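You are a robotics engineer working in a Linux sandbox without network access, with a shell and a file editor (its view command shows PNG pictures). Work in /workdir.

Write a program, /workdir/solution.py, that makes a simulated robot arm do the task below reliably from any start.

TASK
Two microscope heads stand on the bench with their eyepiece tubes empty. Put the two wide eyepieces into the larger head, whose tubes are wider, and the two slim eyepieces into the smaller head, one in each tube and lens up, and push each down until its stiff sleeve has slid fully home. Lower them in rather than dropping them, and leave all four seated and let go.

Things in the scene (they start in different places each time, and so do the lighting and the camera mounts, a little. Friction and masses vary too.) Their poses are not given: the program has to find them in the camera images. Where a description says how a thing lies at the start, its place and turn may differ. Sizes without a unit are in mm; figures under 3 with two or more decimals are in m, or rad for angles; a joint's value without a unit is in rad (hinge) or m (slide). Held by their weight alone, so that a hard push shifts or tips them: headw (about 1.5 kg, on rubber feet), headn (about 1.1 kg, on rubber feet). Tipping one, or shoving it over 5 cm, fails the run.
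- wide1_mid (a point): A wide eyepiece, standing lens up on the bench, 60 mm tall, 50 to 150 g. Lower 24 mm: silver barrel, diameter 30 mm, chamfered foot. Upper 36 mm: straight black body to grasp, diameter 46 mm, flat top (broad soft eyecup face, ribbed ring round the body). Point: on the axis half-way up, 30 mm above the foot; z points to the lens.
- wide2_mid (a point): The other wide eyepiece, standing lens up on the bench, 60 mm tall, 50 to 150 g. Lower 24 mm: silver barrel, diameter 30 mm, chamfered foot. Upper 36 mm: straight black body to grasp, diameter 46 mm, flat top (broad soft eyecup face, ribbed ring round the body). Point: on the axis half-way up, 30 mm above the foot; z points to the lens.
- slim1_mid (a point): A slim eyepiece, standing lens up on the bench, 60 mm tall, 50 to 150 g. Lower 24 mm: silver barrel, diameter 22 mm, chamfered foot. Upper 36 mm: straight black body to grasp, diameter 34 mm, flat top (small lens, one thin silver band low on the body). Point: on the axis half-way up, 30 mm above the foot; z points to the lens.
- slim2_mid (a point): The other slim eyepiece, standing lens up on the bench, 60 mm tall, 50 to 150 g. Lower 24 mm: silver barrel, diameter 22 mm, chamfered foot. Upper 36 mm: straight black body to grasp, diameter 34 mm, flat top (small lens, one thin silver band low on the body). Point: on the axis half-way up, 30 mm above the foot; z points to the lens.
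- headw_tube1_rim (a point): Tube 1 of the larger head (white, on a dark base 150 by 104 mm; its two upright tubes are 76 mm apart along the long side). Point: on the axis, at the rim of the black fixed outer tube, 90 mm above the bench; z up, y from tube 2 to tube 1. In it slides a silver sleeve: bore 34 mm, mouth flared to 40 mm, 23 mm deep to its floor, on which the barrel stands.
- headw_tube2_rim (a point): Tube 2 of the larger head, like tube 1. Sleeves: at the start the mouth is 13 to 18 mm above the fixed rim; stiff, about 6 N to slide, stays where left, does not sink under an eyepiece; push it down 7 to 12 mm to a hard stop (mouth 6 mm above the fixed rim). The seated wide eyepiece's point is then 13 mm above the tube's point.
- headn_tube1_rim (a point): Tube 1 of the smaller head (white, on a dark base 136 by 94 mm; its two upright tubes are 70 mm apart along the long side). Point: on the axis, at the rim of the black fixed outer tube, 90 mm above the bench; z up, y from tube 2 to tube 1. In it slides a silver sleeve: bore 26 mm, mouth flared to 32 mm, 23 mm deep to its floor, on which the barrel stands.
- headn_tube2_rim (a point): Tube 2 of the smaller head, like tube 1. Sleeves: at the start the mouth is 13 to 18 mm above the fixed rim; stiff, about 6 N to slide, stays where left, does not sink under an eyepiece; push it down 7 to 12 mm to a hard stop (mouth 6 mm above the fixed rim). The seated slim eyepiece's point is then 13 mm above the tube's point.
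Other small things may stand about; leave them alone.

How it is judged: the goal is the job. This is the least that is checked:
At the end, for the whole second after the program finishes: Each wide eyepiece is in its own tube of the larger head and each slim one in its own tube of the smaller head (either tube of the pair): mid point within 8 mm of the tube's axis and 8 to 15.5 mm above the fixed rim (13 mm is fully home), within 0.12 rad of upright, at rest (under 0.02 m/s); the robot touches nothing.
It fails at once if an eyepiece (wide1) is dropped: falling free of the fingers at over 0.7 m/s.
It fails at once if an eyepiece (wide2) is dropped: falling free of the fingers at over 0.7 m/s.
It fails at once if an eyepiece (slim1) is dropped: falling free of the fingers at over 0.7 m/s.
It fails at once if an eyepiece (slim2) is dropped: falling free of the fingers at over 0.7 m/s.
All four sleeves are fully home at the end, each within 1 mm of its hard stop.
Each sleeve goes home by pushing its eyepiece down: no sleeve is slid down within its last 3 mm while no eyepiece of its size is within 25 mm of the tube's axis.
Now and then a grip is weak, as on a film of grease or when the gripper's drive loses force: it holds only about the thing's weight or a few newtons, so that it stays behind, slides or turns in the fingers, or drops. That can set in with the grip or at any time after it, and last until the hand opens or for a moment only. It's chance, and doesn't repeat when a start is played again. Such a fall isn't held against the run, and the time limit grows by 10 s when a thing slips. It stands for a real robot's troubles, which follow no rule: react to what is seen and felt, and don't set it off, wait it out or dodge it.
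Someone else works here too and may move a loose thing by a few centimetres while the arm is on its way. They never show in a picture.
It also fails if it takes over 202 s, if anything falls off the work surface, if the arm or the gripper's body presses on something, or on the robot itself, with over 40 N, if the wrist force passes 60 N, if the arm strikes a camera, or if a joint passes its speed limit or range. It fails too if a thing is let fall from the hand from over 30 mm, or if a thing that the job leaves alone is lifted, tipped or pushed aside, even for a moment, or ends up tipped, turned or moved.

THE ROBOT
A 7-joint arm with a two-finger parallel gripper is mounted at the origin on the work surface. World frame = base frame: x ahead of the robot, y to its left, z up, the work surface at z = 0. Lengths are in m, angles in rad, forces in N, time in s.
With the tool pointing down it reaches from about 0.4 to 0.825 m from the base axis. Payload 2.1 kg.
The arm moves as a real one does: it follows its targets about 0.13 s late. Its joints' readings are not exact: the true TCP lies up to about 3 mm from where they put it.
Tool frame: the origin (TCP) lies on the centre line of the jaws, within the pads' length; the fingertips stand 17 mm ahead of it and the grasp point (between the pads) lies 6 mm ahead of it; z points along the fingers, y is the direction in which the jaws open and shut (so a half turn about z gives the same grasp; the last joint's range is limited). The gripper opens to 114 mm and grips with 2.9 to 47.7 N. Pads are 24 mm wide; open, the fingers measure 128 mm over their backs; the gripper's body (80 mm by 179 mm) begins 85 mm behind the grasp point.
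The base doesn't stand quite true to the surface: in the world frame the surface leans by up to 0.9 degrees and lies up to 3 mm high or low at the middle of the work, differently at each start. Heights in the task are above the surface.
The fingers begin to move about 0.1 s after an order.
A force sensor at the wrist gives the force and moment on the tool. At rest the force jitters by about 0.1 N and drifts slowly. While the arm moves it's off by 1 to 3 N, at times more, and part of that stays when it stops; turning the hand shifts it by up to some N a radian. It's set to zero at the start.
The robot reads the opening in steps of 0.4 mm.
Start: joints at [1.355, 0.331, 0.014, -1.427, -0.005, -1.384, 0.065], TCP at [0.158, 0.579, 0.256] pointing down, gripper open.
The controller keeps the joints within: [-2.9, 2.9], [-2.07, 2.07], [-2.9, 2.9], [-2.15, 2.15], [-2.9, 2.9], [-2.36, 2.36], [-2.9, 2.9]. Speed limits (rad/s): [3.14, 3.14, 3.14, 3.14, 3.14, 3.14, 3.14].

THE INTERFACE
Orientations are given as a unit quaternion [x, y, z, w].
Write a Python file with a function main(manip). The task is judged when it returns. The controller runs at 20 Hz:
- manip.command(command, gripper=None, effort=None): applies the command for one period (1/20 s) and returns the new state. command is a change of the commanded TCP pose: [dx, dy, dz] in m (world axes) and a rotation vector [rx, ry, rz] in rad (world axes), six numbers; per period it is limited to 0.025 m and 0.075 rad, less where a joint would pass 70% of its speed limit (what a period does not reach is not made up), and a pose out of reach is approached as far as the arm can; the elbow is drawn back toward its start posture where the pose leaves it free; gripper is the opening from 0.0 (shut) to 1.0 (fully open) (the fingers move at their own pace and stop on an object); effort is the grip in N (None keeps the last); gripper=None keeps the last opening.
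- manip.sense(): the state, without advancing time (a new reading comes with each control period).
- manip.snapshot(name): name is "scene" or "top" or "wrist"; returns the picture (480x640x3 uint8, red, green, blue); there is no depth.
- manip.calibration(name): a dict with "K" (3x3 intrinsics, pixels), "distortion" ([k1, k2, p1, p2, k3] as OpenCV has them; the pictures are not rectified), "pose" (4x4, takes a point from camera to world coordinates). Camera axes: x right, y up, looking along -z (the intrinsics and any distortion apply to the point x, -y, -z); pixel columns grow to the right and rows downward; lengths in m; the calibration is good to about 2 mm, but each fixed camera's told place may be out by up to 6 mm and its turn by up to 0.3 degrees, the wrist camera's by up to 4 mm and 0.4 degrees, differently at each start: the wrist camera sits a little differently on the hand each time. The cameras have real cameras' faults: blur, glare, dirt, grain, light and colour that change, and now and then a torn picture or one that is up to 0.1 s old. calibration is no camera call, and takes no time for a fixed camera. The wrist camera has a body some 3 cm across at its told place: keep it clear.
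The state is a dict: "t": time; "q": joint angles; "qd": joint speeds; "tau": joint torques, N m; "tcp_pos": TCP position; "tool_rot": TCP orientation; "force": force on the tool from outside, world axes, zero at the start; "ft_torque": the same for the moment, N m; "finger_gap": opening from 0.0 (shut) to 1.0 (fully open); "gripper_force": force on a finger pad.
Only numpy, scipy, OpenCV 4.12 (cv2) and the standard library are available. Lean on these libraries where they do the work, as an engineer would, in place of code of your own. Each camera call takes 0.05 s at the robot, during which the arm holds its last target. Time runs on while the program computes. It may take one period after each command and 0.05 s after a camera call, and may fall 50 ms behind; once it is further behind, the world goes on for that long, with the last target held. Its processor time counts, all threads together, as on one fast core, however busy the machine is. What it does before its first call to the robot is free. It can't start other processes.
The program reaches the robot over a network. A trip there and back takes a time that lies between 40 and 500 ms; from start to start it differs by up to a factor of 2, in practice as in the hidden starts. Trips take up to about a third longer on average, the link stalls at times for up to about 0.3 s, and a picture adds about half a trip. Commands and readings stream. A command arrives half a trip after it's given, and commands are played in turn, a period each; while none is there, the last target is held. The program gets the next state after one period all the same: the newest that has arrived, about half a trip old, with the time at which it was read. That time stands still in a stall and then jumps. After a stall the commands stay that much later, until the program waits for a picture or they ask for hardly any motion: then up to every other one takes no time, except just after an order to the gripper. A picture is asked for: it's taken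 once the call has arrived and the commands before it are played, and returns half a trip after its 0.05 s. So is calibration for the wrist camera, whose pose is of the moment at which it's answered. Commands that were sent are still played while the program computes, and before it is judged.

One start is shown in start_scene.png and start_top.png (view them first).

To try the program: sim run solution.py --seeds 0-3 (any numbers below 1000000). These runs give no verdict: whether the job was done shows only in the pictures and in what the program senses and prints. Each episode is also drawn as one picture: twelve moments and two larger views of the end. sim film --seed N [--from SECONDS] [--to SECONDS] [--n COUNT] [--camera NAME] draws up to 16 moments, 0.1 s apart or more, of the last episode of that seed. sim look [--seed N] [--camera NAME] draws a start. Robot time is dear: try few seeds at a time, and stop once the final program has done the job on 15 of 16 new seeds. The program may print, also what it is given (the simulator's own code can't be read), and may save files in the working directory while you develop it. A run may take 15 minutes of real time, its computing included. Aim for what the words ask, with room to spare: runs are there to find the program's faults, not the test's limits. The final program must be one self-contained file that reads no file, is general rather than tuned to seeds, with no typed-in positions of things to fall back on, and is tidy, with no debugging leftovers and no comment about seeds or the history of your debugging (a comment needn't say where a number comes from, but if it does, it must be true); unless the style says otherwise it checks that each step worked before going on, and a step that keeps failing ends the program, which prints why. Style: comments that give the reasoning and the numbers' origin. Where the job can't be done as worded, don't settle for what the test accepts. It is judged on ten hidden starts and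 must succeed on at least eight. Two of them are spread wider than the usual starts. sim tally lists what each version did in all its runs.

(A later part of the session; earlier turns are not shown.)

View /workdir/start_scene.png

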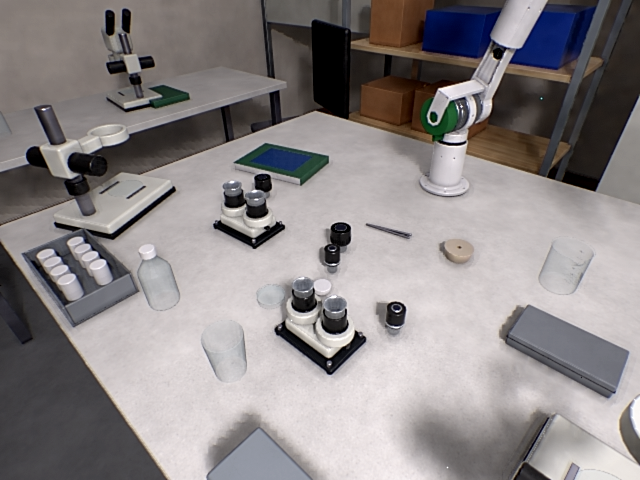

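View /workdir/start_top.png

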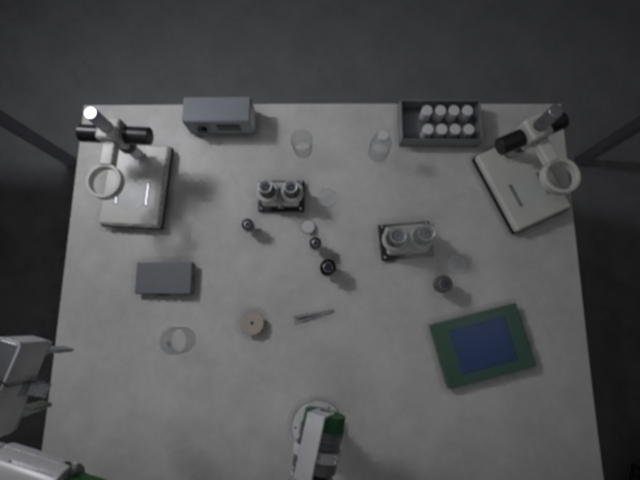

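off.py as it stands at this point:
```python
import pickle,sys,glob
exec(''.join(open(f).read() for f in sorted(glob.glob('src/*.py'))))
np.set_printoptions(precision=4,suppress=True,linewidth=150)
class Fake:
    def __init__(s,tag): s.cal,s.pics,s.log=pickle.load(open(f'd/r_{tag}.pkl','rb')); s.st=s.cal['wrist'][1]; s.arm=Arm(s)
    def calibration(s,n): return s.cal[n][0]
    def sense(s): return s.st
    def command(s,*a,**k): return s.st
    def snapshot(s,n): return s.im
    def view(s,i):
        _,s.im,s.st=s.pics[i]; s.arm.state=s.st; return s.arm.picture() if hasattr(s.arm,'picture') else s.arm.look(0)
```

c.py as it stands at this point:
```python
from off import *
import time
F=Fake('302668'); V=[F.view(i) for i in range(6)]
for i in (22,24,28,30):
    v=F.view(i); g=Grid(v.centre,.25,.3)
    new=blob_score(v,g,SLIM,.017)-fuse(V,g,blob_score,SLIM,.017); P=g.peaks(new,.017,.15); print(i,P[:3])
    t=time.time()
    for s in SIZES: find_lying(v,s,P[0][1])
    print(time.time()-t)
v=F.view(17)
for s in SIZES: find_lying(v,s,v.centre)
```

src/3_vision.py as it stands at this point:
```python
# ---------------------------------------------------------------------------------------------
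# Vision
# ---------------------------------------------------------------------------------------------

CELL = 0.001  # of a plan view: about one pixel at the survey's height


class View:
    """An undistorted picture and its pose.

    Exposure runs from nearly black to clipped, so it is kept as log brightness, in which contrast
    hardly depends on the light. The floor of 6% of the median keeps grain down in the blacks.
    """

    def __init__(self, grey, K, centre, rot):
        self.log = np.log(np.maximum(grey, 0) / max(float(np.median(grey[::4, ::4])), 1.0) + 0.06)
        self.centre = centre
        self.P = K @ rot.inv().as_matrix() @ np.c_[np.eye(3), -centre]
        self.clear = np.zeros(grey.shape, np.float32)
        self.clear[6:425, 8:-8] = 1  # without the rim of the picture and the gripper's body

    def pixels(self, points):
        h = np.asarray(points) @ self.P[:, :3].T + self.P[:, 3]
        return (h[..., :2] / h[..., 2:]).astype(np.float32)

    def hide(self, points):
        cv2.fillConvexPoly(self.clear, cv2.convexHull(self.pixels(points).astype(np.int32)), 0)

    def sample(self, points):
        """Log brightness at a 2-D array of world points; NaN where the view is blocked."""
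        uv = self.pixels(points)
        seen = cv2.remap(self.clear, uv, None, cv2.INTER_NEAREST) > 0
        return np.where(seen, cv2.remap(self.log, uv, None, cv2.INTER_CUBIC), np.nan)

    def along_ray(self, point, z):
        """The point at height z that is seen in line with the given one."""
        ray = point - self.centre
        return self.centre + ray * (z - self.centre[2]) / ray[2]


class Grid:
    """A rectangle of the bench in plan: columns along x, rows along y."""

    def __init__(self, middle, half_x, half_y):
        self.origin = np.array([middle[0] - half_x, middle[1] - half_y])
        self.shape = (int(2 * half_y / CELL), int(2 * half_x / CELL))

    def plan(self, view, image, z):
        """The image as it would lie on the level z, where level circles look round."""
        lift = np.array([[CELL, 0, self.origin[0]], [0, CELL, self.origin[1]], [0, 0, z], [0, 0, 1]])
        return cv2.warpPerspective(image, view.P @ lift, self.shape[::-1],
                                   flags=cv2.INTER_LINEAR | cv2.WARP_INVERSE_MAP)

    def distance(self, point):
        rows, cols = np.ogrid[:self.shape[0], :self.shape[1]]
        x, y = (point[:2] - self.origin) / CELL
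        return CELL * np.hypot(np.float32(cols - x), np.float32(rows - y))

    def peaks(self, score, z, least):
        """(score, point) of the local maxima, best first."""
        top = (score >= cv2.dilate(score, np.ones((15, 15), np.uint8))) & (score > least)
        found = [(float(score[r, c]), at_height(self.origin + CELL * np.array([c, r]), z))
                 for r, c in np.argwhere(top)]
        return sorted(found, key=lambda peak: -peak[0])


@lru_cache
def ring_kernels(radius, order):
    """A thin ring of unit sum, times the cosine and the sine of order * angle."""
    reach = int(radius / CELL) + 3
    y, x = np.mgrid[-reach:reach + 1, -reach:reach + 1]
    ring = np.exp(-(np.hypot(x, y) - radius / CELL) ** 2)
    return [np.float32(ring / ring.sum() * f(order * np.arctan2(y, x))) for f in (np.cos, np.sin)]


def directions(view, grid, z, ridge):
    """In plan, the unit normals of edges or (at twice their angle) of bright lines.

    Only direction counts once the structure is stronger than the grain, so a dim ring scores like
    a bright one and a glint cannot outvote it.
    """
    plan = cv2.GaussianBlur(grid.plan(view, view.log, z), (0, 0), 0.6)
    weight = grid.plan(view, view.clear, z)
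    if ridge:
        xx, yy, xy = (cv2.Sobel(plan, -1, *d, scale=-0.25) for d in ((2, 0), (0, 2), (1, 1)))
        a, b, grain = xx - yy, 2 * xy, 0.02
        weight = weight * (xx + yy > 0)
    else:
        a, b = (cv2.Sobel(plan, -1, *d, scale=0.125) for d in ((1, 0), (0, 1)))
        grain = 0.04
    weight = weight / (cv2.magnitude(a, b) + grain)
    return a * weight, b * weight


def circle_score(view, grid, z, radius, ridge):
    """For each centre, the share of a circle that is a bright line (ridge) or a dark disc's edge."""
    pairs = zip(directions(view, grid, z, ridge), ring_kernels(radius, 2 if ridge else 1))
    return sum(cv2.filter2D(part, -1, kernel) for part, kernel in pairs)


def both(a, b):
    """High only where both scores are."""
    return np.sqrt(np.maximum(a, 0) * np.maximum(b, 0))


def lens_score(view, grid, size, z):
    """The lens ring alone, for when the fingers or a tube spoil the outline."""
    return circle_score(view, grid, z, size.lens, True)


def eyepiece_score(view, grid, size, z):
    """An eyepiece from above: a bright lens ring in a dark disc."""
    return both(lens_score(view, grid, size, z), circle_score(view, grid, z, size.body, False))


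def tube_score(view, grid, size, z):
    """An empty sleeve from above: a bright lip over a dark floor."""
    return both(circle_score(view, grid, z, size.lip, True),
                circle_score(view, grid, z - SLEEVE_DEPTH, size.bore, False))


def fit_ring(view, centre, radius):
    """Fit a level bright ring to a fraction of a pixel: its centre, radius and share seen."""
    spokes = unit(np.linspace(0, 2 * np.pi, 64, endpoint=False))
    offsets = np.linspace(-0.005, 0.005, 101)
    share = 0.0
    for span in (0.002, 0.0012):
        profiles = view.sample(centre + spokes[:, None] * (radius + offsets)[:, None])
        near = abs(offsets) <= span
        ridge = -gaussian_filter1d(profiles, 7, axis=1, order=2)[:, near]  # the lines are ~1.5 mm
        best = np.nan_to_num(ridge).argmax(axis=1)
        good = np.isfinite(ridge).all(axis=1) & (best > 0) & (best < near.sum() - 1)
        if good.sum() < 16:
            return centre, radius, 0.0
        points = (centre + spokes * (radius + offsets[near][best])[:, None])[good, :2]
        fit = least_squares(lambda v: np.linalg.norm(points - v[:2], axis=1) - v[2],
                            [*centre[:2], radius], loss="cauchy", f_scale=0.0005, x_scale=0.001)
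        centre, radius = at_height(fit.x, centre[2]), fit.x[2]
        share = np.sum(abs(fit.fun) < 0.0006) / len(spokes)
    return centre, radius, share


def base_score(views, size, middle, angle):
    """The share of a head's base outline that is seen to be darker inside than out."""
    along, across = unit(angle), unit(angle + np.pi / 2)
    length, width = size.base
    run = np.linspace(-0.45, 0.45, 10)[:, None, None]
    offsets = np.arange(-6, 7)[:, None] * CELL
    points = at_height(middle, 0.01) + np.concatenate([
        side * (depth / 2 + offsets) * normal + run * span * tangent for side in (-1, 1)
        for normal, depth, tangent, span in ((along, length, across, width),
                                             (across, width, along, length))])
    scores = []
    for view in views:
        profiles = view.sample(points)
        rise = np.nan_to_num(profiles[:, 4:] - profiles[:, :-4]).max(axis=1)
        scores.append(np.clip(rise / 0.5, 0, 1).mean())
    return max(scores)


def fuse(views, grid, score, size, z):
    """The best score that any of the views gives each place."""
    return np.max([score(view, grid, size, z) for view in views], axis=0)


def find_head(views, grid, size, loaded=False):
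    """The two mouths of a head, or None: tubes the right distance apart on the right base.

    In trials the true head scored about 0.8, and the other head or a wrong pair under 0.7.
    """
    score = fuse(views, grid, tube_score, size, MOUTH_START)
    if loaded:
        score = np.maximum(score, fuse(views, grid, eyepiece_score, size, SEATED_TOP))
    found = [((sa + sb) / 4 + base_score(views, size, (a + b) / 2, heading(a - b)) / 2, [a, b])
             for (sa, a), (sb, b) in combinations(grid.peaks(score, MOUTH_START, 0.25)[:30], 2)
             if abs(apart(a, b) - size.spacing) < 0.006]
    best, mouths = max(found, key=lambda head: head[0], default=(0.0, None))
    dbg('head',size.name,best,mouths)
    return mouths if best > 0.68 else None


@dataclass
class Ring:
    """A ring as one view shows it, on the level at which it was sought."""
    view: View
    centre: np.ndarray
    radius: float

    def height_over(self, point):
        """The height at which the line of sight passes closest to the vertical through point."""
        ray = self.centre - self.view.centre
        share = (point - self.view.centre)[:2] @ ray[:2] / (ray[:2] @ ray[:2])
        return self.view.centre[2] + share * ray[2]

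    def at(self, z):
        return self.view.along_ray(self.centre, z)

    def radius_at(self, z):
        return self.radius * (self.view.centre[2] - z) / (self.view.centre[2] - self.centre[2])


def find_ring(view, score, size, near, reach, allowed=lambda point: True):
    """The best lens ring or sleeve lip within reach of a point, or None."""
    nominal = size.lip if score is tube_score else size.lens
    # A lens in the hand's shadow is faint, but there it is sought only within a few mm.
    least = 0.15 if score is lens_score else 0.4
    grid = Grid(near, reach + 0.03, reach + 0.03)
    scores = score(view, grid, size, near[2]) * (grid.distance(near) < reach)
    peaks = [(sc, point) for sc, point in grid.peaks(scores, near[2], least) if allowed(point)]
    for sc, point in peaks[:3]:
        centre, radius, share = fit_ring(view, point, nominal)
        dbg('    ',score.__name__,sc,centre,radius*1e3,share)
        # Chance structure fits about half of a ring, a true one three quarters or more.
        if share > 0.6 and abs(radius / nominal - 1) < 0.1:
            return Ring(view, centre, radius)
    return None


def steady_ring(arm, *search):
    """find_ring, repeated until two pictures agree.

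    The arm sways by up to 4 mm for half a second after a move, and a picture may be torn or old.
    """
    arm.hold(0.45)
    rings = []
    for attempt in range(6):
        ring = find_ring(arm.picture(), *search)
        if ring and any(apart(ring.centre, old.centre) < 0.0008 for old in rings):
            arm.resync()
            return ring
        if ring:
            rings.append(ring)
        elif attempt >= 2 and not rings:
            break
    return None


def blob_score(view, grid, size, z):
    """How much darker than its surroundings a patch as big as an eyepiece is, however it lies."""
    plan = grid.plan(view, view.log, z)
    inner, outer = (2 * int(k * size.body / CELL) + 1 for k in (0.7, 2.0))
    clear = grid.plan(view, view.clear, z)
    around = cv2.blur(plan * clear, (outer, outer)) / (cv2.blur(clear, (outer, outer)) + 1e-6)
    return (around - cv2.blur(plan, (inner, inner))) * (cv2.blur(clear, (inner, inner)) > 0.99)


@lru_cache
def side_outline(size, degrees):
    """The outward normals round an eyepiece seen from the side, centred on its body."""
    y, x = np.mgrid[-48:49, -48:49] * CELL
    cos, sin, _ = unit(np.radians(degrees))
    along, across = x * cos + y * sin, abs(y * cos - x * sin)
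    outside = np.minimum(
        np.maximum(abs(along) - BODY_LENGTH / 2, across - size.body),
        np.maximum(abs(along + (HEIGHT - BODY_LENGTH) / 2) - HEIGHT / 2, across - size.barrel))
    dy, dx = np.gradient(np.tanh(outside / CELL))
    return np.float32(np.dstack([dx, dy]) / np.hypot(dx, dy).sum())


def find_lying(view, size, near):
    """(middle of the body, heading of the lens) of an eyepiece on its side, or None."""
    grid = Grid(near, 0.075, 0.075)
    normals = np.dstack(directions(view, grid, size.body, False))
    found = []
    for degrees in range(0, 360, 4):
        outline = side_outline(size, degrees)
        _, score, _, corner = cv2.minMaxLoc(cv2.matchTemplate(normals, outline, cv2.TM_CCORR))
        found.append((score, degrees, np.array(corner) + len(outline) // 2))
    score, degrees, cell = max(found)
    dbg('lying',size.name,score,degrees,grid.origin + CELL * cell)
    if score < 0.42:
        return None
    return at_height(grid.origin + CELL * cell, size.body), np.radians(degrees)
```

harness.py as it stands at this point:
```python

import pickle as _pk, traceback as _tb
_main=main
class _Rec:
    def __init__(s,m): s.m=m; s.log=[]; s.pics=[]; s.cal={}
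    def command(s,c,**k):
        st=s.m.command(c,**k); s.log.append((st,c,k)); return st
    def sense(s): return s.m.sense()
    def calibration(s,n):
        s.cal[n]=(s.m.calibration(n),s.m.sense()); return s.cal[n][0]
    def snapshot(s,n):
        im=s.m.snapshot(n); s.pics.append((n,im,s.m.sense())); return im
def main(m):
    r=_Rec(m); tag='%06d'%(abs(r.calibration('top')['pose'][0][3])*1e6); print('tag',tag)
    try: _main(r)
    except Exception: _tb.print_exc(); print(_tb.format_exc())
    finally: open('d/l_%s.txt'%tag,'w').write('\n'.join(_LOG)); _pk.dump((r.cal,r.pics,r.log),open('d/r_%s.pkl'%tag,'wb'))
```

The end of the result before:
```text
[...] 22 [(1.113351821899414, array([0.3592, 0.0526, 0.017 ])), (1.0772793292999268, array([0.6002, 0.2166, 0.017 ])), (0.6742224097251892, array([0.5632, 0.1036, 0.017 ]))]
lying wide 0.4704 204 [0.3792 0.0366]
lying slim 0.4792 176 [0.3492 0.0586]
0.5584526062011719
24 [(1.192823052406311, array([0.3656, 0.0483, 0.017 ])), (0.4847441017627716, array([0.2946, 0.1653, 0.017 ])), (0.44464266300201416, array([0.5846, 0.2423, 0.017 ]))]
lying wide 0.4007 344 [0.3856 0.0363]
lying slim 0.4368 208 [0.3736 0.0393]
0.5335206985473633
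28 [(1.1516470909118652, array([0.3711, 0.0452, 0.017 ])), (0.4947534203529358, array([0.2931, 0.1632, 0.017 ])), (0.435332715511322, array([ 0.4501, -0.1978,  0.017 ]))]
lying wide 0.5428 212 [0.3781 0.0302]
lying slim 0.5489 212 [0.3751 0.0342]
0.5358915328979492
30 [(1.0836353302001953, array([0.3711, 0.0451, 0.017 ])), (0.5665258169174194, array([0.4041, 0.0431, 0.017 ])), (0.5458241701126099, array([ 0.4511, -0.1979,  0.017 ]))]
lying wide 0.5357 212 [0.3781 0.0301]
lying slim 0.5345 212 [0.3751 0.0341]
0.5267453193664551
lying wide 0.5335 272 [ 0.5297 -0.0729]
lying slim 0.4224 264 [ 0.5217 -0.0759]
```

```bash
cd /workdir; cp d/r_302668.pkl d/r_drop6.pkl; cat > inj.py <<'E'

def _run(self):
    self.survey(); arm=self.arm; arm.hold(.5); arm.resync()
    for piece in (self.loose[0],self.loose[2]):
        self.pick(piece); p=self.bare_spots()[0 if piece.size is WIDE else 9]; turn=heading(p)+np.copysign(np.pi/2,p[1])
        for p in self.bare_spots():
            turn=heading(p)+np.copysign(np.pi/2,p[1])+(.4 if piece.size is WIDE else -.3)
            if room(at_height(p,.05),turn,.07,self.posts(piece),-.9)>.04 and can_lean(at_height(p,.05),turn,-.9): break
        arm.move(at_height(p,TRAVEL_Z),turn); arm.arrive(at_height(p,.18),turn,-.9); arm.move(at_height(p,.052),speed=.2); arm.open(.1); dbg(p,turn,arm.state['q']); arm.rise(); piece.top=at_height(p,HEIGHT)
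        self.view_from_above(p)
        for y in (0,1.2): arm.camera_over(p,y,TRAVEL_Z); arm.hold(.6); arm.picture()
Job.run=_run
E
cat src/*.py inj.py harness.py > t.py; sim run t.py --seeds 0-1 | grep -v -e ^....head -e '  z' -e '\[(0'; cp d/r_270240.pkl d/r_lie0.pkl; cp d/r_267748.pkl d/r_lie1.pkl
cat > c.py <<'E'
from off import *
I=[]
for t in('drop6','lie0','lie1'):
    F=Fake(t)
    ids=[24,28,30] if t=='drop6' else [i for i,p in enumerate(F.pics) if abs(p[2]['finger_gap']*.114-.1)<.003]
    print(t,ids)
    for i in ids:
        v=F.view(i); g=Grid(v.centre,.09,.09); I.append(cv2.resize(np.clip((g.plan(v,v.log,.02)+2.9)*68,0,255).astype('u1'),(380,380),interpolation=cv2.INTER_CUBIC))
while len(I)%5: I.append(I[0]*0)
cv2.imwrite('m1.jpg',np.vstack([np.hstack(I[i:i+5]) for i in range(0,len(I),5)]))
E
python3 c.py
```

View /workdir/m1.jpg

```text
seed 0: ran (34.02 s, 2.37 s of it while the program computed)
  peaks (forces smoothed over 0.04 s; joint_speed as a share of its limit): {'wrist_N': 2.4, 'joint_speed': 0.57}
  printed:
    Traceback (most recent call last):
      File "/workdir/t.py", line 1071, in main
        try: _main(r)
             ~~~~~^^^
      File "/workdir/t.py", line 1034, in main
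        Job(manip).run()
        ~~~~~~~~~~~~~~^^
      File "/workdir/t.py", line 1053, in _run
        arm.move(at_height(p,TRAVEL_Z),turn); arm.arrive(at_height(p,.18),turn,-.9); arm.move(at_height(p,.052),speed=.2); arm.open(.1); dbg(p,turn,arm.state['q']); arm.rise(); piece.top=at_height(p,HEIGHT)
                                                                                                                                         ~~~^^^^^^^^^^^^^^^^^^^^^^^
      File "/workdir/t.py", line 1044, in dbg
        if a[0]!='    ': print(_LOG[-1])
           ^^^^^^^^^^^^
    ValueError: The truth value of an array with more than one element is ambiguous. Use a.any() or a.all()
    tag 270240
    pick 17.93 wide [0.5781 0.28   0.06  ] 1.331 0.02631
    detail [0.0163 0.0253 0.0293 0.0313 0.0328 0.0444 0.1127 0.2007 0.4009 0.725  0.9395 1.028  1.1959 1.5165]
    detail [0.0163 0.0253 0.0293 0.0313 0.0328 0.0444 0.1127 0.2007 0.4009 0.725  0.9395 1.028  1.1959 1.5165]
    Traceback (most recent call last):
      File "/workdir/t.py", line 1071, in main
        try: _main(r)
             ~~~~~^^^
      File "/workdir/t.py", line 1034, in main
        Job(manip).run()
        ~~~~~~~~~~~~~~^^
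      File "/workdir/t.py", line 1053, in _run
        arm.move(at_height(p,TRAVEL_Z),turn); arm.arrive(at_height(p,.18),turn,-.9); arm.move(at_height(p,.052),speed=.2); arm.open(.1); dbg(p,turn,arm.state['q']); arm.rise(); piece.top=at_height(p,HEIGHT)
                                                                                                                                         ~~~^^^^^^^^^^^^^^^^^^^^^^^
      File "/workdir/t.py", line 1044, in dbg
        if a[0]!='    ': print(_LOG[-1])
           ^^^^^^^^^^^^
    ValueError: The truth value of an array with more than one element is ambiguous. Use a.any() or a.all()
seed 1: ran (31.8 s, 2.03 s of it while the program computed)
  peaks (forces smoothed over 0.04 s; joint_speed as a share of its limit): {'wrist_N': 2.68, 'joint_speed': 0.46}
  printed:
    Traceback (most recent call last):
      File "/workdir/t.py", line 1071, in main
        try: _main(r)
             ~~~~~^^^
      File "/workdir/t.py", line 1034, in main
        Job(manip).run()
        ~~~~~~~~~~~~~~^^
      File "/workdir/t.py", line 1053, in _run
        arm.move(at_height(p,TRAVEL_Z),turn); arm.arrive(at_height(p,.18),turn,-.9); arm.move(at_height(p,.052),speed=.2); arm.open(.1); dbg(p,turn,arm.state['q']); arm.rise(); piece.top=at_height(p,HEIGHT)
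                                                                                                                                         ~~~^^^^^^^^^^^^^^^^^^^^^^^
      File "/workdir/t.py", line 1044, in dbg
        if a[0]!='    ': print(_LOG[-1])
           ^^^^^^^^^^^^
    ValueError: The truth value of an array with more than one element is ambiguous. Use a.any() or a.all()
    tag 267748
    pick 17.73 wide [0.3907 0.3018 0.06  ] 0.3038 0.02658
    detail [0.0292 0.0367 0.0397 0.0506 0.0816 0.1161 0.1767 0.3576 0.581  1.1343 1.4351 1.624  1.8012 1.9037]
    detail [0.0292 0.0367 0.0397 0.0506 0.0816 0.1161 0.1767 0.3576 0.581  1.1343 1.4351 1.624  1.8012 1.9037]
    Traceback (most recent call last):
      File "/workdir/t.py", line 1071, in main
        try: _main(r)
             ~~~~~^^^
      File "/workdir/t.py", line 1034, in main
        Job(manip).run()
        ~~~~~~~~~~~~~~^^
      File "/workdir/t.py", line 1053, in _run
        arm.move(at_height(p,TRAVEL_Z),turn); arm.arrive(at_height(p,.18),turn,-.9); arm.move(at_height(p,.052),speed=.2); arm.open(.1); dbg(p,turn,arm.state['q']); arm.rise(); piece.top=at_height(p,HEIGHT)
                                                                                                                                         ~~~^^^^^^^^^^^^^^^^^^^^^^^
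      File "/workdir/t.py", line 1044, in dbg
        if a[0]!='    ': print(_LOG[-1])
           ^^^^^^^^^^^^
    ValueError: The truth value of an array with more than one element is ambiguous. Use a.any() or a.all()
seed 0 drawn, picture: /workdir/pics/film_19_0.png
seed 1 drawn, picture: /workdir/pics/film_19_1.png
2 run
drop6 [24, 28, 30]
lie0 []
lie1 []
```

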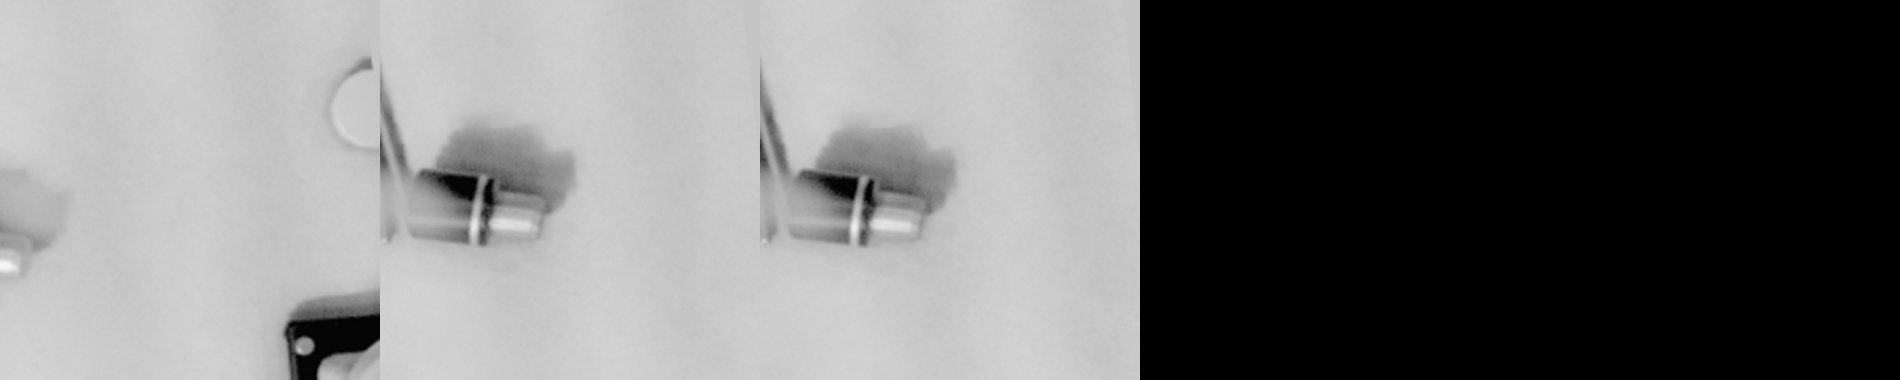

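```bash
cd /workdir; sed -i "s/if a\[0\]!='    '/if str(a[0])!='    '/" src/9_dbg.py; sed -i 's/_tb.print_exc(); //' harness.py
python3 - <<'E'
s=open('src/3_vision.py').read()
a=s.index('@lru_cache\ndef side_outline')
s=s[:a]+'''def find_lying(view, size, near):
    """(middle of the body, heading of the lens) of an eyepiece on its side, or None.

    The geometric mean over the outline's straight sides is high only if all of them are there.
    """
    half, foot = BODY_LENGTH / 2, BODY_LENGTH / 2 - HEIGHT
    shoulder = (size.body + size.barrel) / 2
    # With x toward the lens: a side's middle x and y, its length, the axis of its normal and the
    # sense in which it brightens (0 for either, as silver may be lighter or darker than the bench).
    sides = [(half, 0, 1.6 * size.body, 0, 1), (foot, 0, 1.4 * size.barrel, 0, 0)]
    for k in (-1, 1):
        sides += [(0, k * size.body, 0.032, 1, k), ((foot - half) / 2, k * size.barrel, 0.018, 1, 0),
                  (-half, k * shoulder, size.body - size.barrel, 0, -1)]
    lattice = np.arange(-70, 71) * CELL
    found = []
    for angle in np.radians(np.arange(0, 360, 4)):
        points = (at_height(near, size.body) + lattice[:, None] * unit(angle)
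                  + lattice[:, None, None] * unit(angle + np.pi / 2))
        slope = np.nan_to_num(np.gradient(view.sample(points)))[::-1]
        steep = np.hypot(*slope) + 1e-6
        cosine = slope / steep
        edge = cosine * abs(cosine) ** 6 * steep / (steep + 0.05)  # within about 25 degrees
        score = 1.0
        for x, y, length, axis, sense in sides:
            line = np.maximum(sense * edge[axis], 0) if sense else abs(edge[axis])
            cells = round(length / CELL)
            line = cv2.blur(cv2.dilate(line, np.ones((3, 1) if axis else (1, 3))),
                            (cells, 1) if axis else (1, cells))
            score = score * (np.roll(line, (-round(y / CELL), -round(x / CELL)), (0, 1)) + 0.02)
        _, best, _, (col, row) = cv2.minMaxLoc(score[45:-45, 45:-45])
        found.append((best ** (1 / len(sides)), angle, points[45 + row, 45 + col]))
    best, angle, middle = max(found, key=lambda pose: pose[0])
    dbg('lying',size.name,best,np.degrees(angle),middle)
    return (middle, angle) if best > 0.42 else None


'''
open('src/3_vision.py','w').write(s)
E
cat src/*.py inj.py harness.py > t.py; sim run t.py --seeds 0-1 | grep -v -e ^....head -e '  z' -e '\[(0' -e detail; cp d/r_270240.pkl d/r_lie0.pkl; cp d/r_267748.pkl d/r_lie1.pkl
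cat > c.py <<'E'
from off import *
I=[]
for t in('drop6','lie0','lie1'):
    F=Fake(t); V=[F.view(i) for i in range(6)]
    ids=[17,24,28] if t=='drop6' else [i for i,p in enumerate(F.pics) if abs(p[2]['finger_gap']*.114-.1)<.003]
    for i in ids:
        v=F.view(i); g=Grid(v.centre,.15,.15)
        P=g.peaks(blob_score(v,g,SLIM,.017)-fuse(V,g,blob_score,SLIM,.017)*(i!=17 or t!='drop6'),.017,.0); print(t,i,P[:2]); c=P[0][1]
        for s in SIZES: find_lying(v,s,c)
        g=Grid(c,.09,.09); I.append(cv2.resize(np.clip((g.plan(v,v.log,.02)+2.9)*68,0,255).astype('u1'),(380,380),interpolation=cv2.INTER_CUBIC))
while len(I)%5: I.append(I[0]*0)
cv2.imwrite('m1.jpg',np.vstack([np.hstack(I[i:i+5]) for i in range(0,len(I),5)]))
E
time python3 c.py
```

View /workdir/m1.jpg

```text
seed 0: ran (66.8 s, 3.18 s of it while the program computed)
  peaks (forces smoothed over 0.04 s; joint_speed as a share of its limit): {'wrist_N': 2.35, 'joint_speed': 0.7}
  printed:
    tag 270240
    pick 18.69 wide [0.5781 0.28   0.06  ] 1.331 0.02632
    [ 0.42 -0.    0.  ] -1.171 [ 1.5472  1.048  -1.0832 -2.1466  0.0173 -0.6159  1.8044]
    pick 44.92 slim [ 0.5404 -0.3493  0.06  ] -0.5764 0.108
    [0.3835 0.1713 0.    ] 1.691 [-0.0535  0.4468 -0.1053 -2.115   1.0097 -1.1864 -2.5439]
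    All four eyepieces are seated.
seed 1: ran (64.79 s, 3.33 s of it while the program computed)
  peaks (forces smoothed over 0.04 s; joint_speed as a share of its limit): {'wrist_N': 3.84, 'joint_speed': 0.73}
  printed:
    tag 267748
    pick 19.4 wide [0.3906 0.3017 0.06  ] 0.3038 0.02654
    [ 0.3602 -0.2159  0.    ] -1.711 [ 1.0083  1.0517 -1.0835 -2.147   0.0176 -0.6176  1.8041]
    pick 43.49 slim [0.4026 0.1484 0.06  ] 0.3498 0.03819
    [0.4722 0.0859 0.    ] 1.451 [-0.2638  0.5032 -0.065  -1.9962  1.0246 -1.1759 -2.4571]
    All four eyepieces are seated.
seed 0 drawn, picture: /workdir/pics/film_21_0.png
seed 1 drawn, picture: /workdir/pics/film_21_1.png
2 run
drop6 17 [(1.284778356552124, array([0.5997, 0.0831, 0.017 ])), (1.038530945777893, array([ 0.5167, -0.0709,  0.017 ]))]
lying wide 0.3808 256 [0.5849 0.1105 0.023 ]
lying slim 0.3861 220 [0.6025 0.0829 0.017 ]
drop6 24 [(1.1923644542694092, array([0.3656, 0.0483, 0.017 ])), (0.3134899139404297, array([ 0.5696, -0.0587,  0.017 ]))]
lying wide 0.3715 268 [0.382  0.0318 0.023 ]
lying slim 0.5143 184 [0.3591 0.0559 0.017 ]
drop6 28 [(1.1516470909118652, array([0.3711, 0.0452, 0.017 ])), (0.4854283034801483, array([0.2941, 0.1632, 0.017 ]))]
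lying wide 0.4335 344 [0.3871 0.0395 0.023 ]
lying slim 0.5777 188 [0.3618 0.054  0.017 ]
lie0 10 [(1.22422456741333, array([ 0.4071, -0.0037,  0.017 ])), (1.0637612342834473, array([0.4271, 0.0043, 0.017 ]))]
lying wide 0.6891 116 [0.4156 0.0038 0.023 ]
lying slim 0.5682 108 [0.4163 0.0035 0.017 ]
lie0 11 [(1.2038600444793701, array([ 0.4094, -0.0047,  0.017 ])), (1.0668879747390747, array([0.4304, 0.0033, 0.017 ]))]
lying wide 0.6693 116 [0.4188 0.0032 0.023 ]
lying slim 0.5714 108 [0.4186 0.0025 0.017 ]
lie0 12 [(1.1218781471252441, array([ 0.4087, -0.0081,  0.017 ])), (1.01511812210083, array([ 0.4287, -0.0001,  0.017 ]))]
lying wide 0.6448 112 [0.4183 0.0001 0.023 ]
lying slim 0.5744 112 [0.4183 0.0001 0.017 ]
lie0 18 [(1.362534761428833, array([0.3828, 0.1615, 0.017 ])), (0.9625325202941895, array([0.4218, 0.0215, 0.017 ]))]
lying wide 0.3628 276 [0.3921 0.1685 0.023 ]
lying slim 0.6326 276 [0.3822 0.1675 0.017 ]
lie0 19 [(1.3122423887252808, array([0.3833, 0.1635, 0.017 ])), (1.2486430406570435, array([0.4213, 0.0185, 0.017 ]))]
lying wide 0.3655 276 [0.394  0.1666 0.023 ]
lying slim 0.6475 276 [0.384  0.1665 0.017 ]
lie0 20 [(1.2646830081939697, array([0.3824, 0.1627, 0.017 ])), (0.8914836645126343, array([0.4214, 0.0207, 0.017 ]))]
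lying wide 0.3731 280 [0.3947 0.1679 0.023 ]
lying slim 0.6432 276 [0.3831 0.1658 0.017 ]
lie1 11 [(1.5806046724319458, array([ 0.3604, -0.1937,  0.017 ])), (1.5626888275146484, array([ 0.3734, -0.2057,  0.017 ]))]
lying wide 0.6419 84 [ 0.3635 -0.2021  0.023 ]
lying slim 0.4824 84 [ 0.3565 -0.2013  0.017 ]
lie1 12 [(1.56214439868927, array([ 0.357 , -0.1961,  0.017 ])), (1.5066423416137695, array([ 0.372 , -0.2081,  0.017 ]))]
lying wide 0.6929 84 [ 0.3612 -0.2046  0.023 ]
lying slim 0.5545 84 [ 0.3532 -0.2037  0.017 ]
lie1 13 [(1.5964254140853882, array([ 0.3532, -0.1998,  0.017 ])), (1.543184518814087, array([ 0.3672, -0.2128,  0.017 ]))]
lying wide 0.7228 84 [ 0.3573 -0.2083  0.023 ]
lying slim 0.5117 84 [ 0.3503 -0.2075  0.017 ]
lie1 19 [(1.8184086084365845, array([0.464 , 0.0858, 0.017 ])), (0.7181745767593384, array([0.505 , 0.2208, 0.017 ]))]
lying wide 0.602 268 [0.4519 0.0832 0.023 ]
lying slim 0.6509 264 [0.4715 0.09   0.017 ]
lie1 20 [(1.8205674886703491, array([0.4637, 0.0861, 0.017 ])), (0.7523314952850342, array([0.5057, 0.2191, 0.017 ]))]
lying wide 0.6307 268 [0.4517 0.0866 0.023 ]
lying slim 0.6444 264 [0.4714 0.0924 0.017 ]
lie1 21 [(1.8769214153289795, array([0.4612, 0.0816, 0.017 ])), (0.5045956969261169, array([0.4402, 0.1746, 0.017 ]))]
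lying wide 0.5852 268 [0.4492 0.0811 0.023 ]
lying slim 0.6625 264 [0.4679 0.088  0.017 ]

real	0m5.784s
user	0m6.025s
sys	0m0.348s
```

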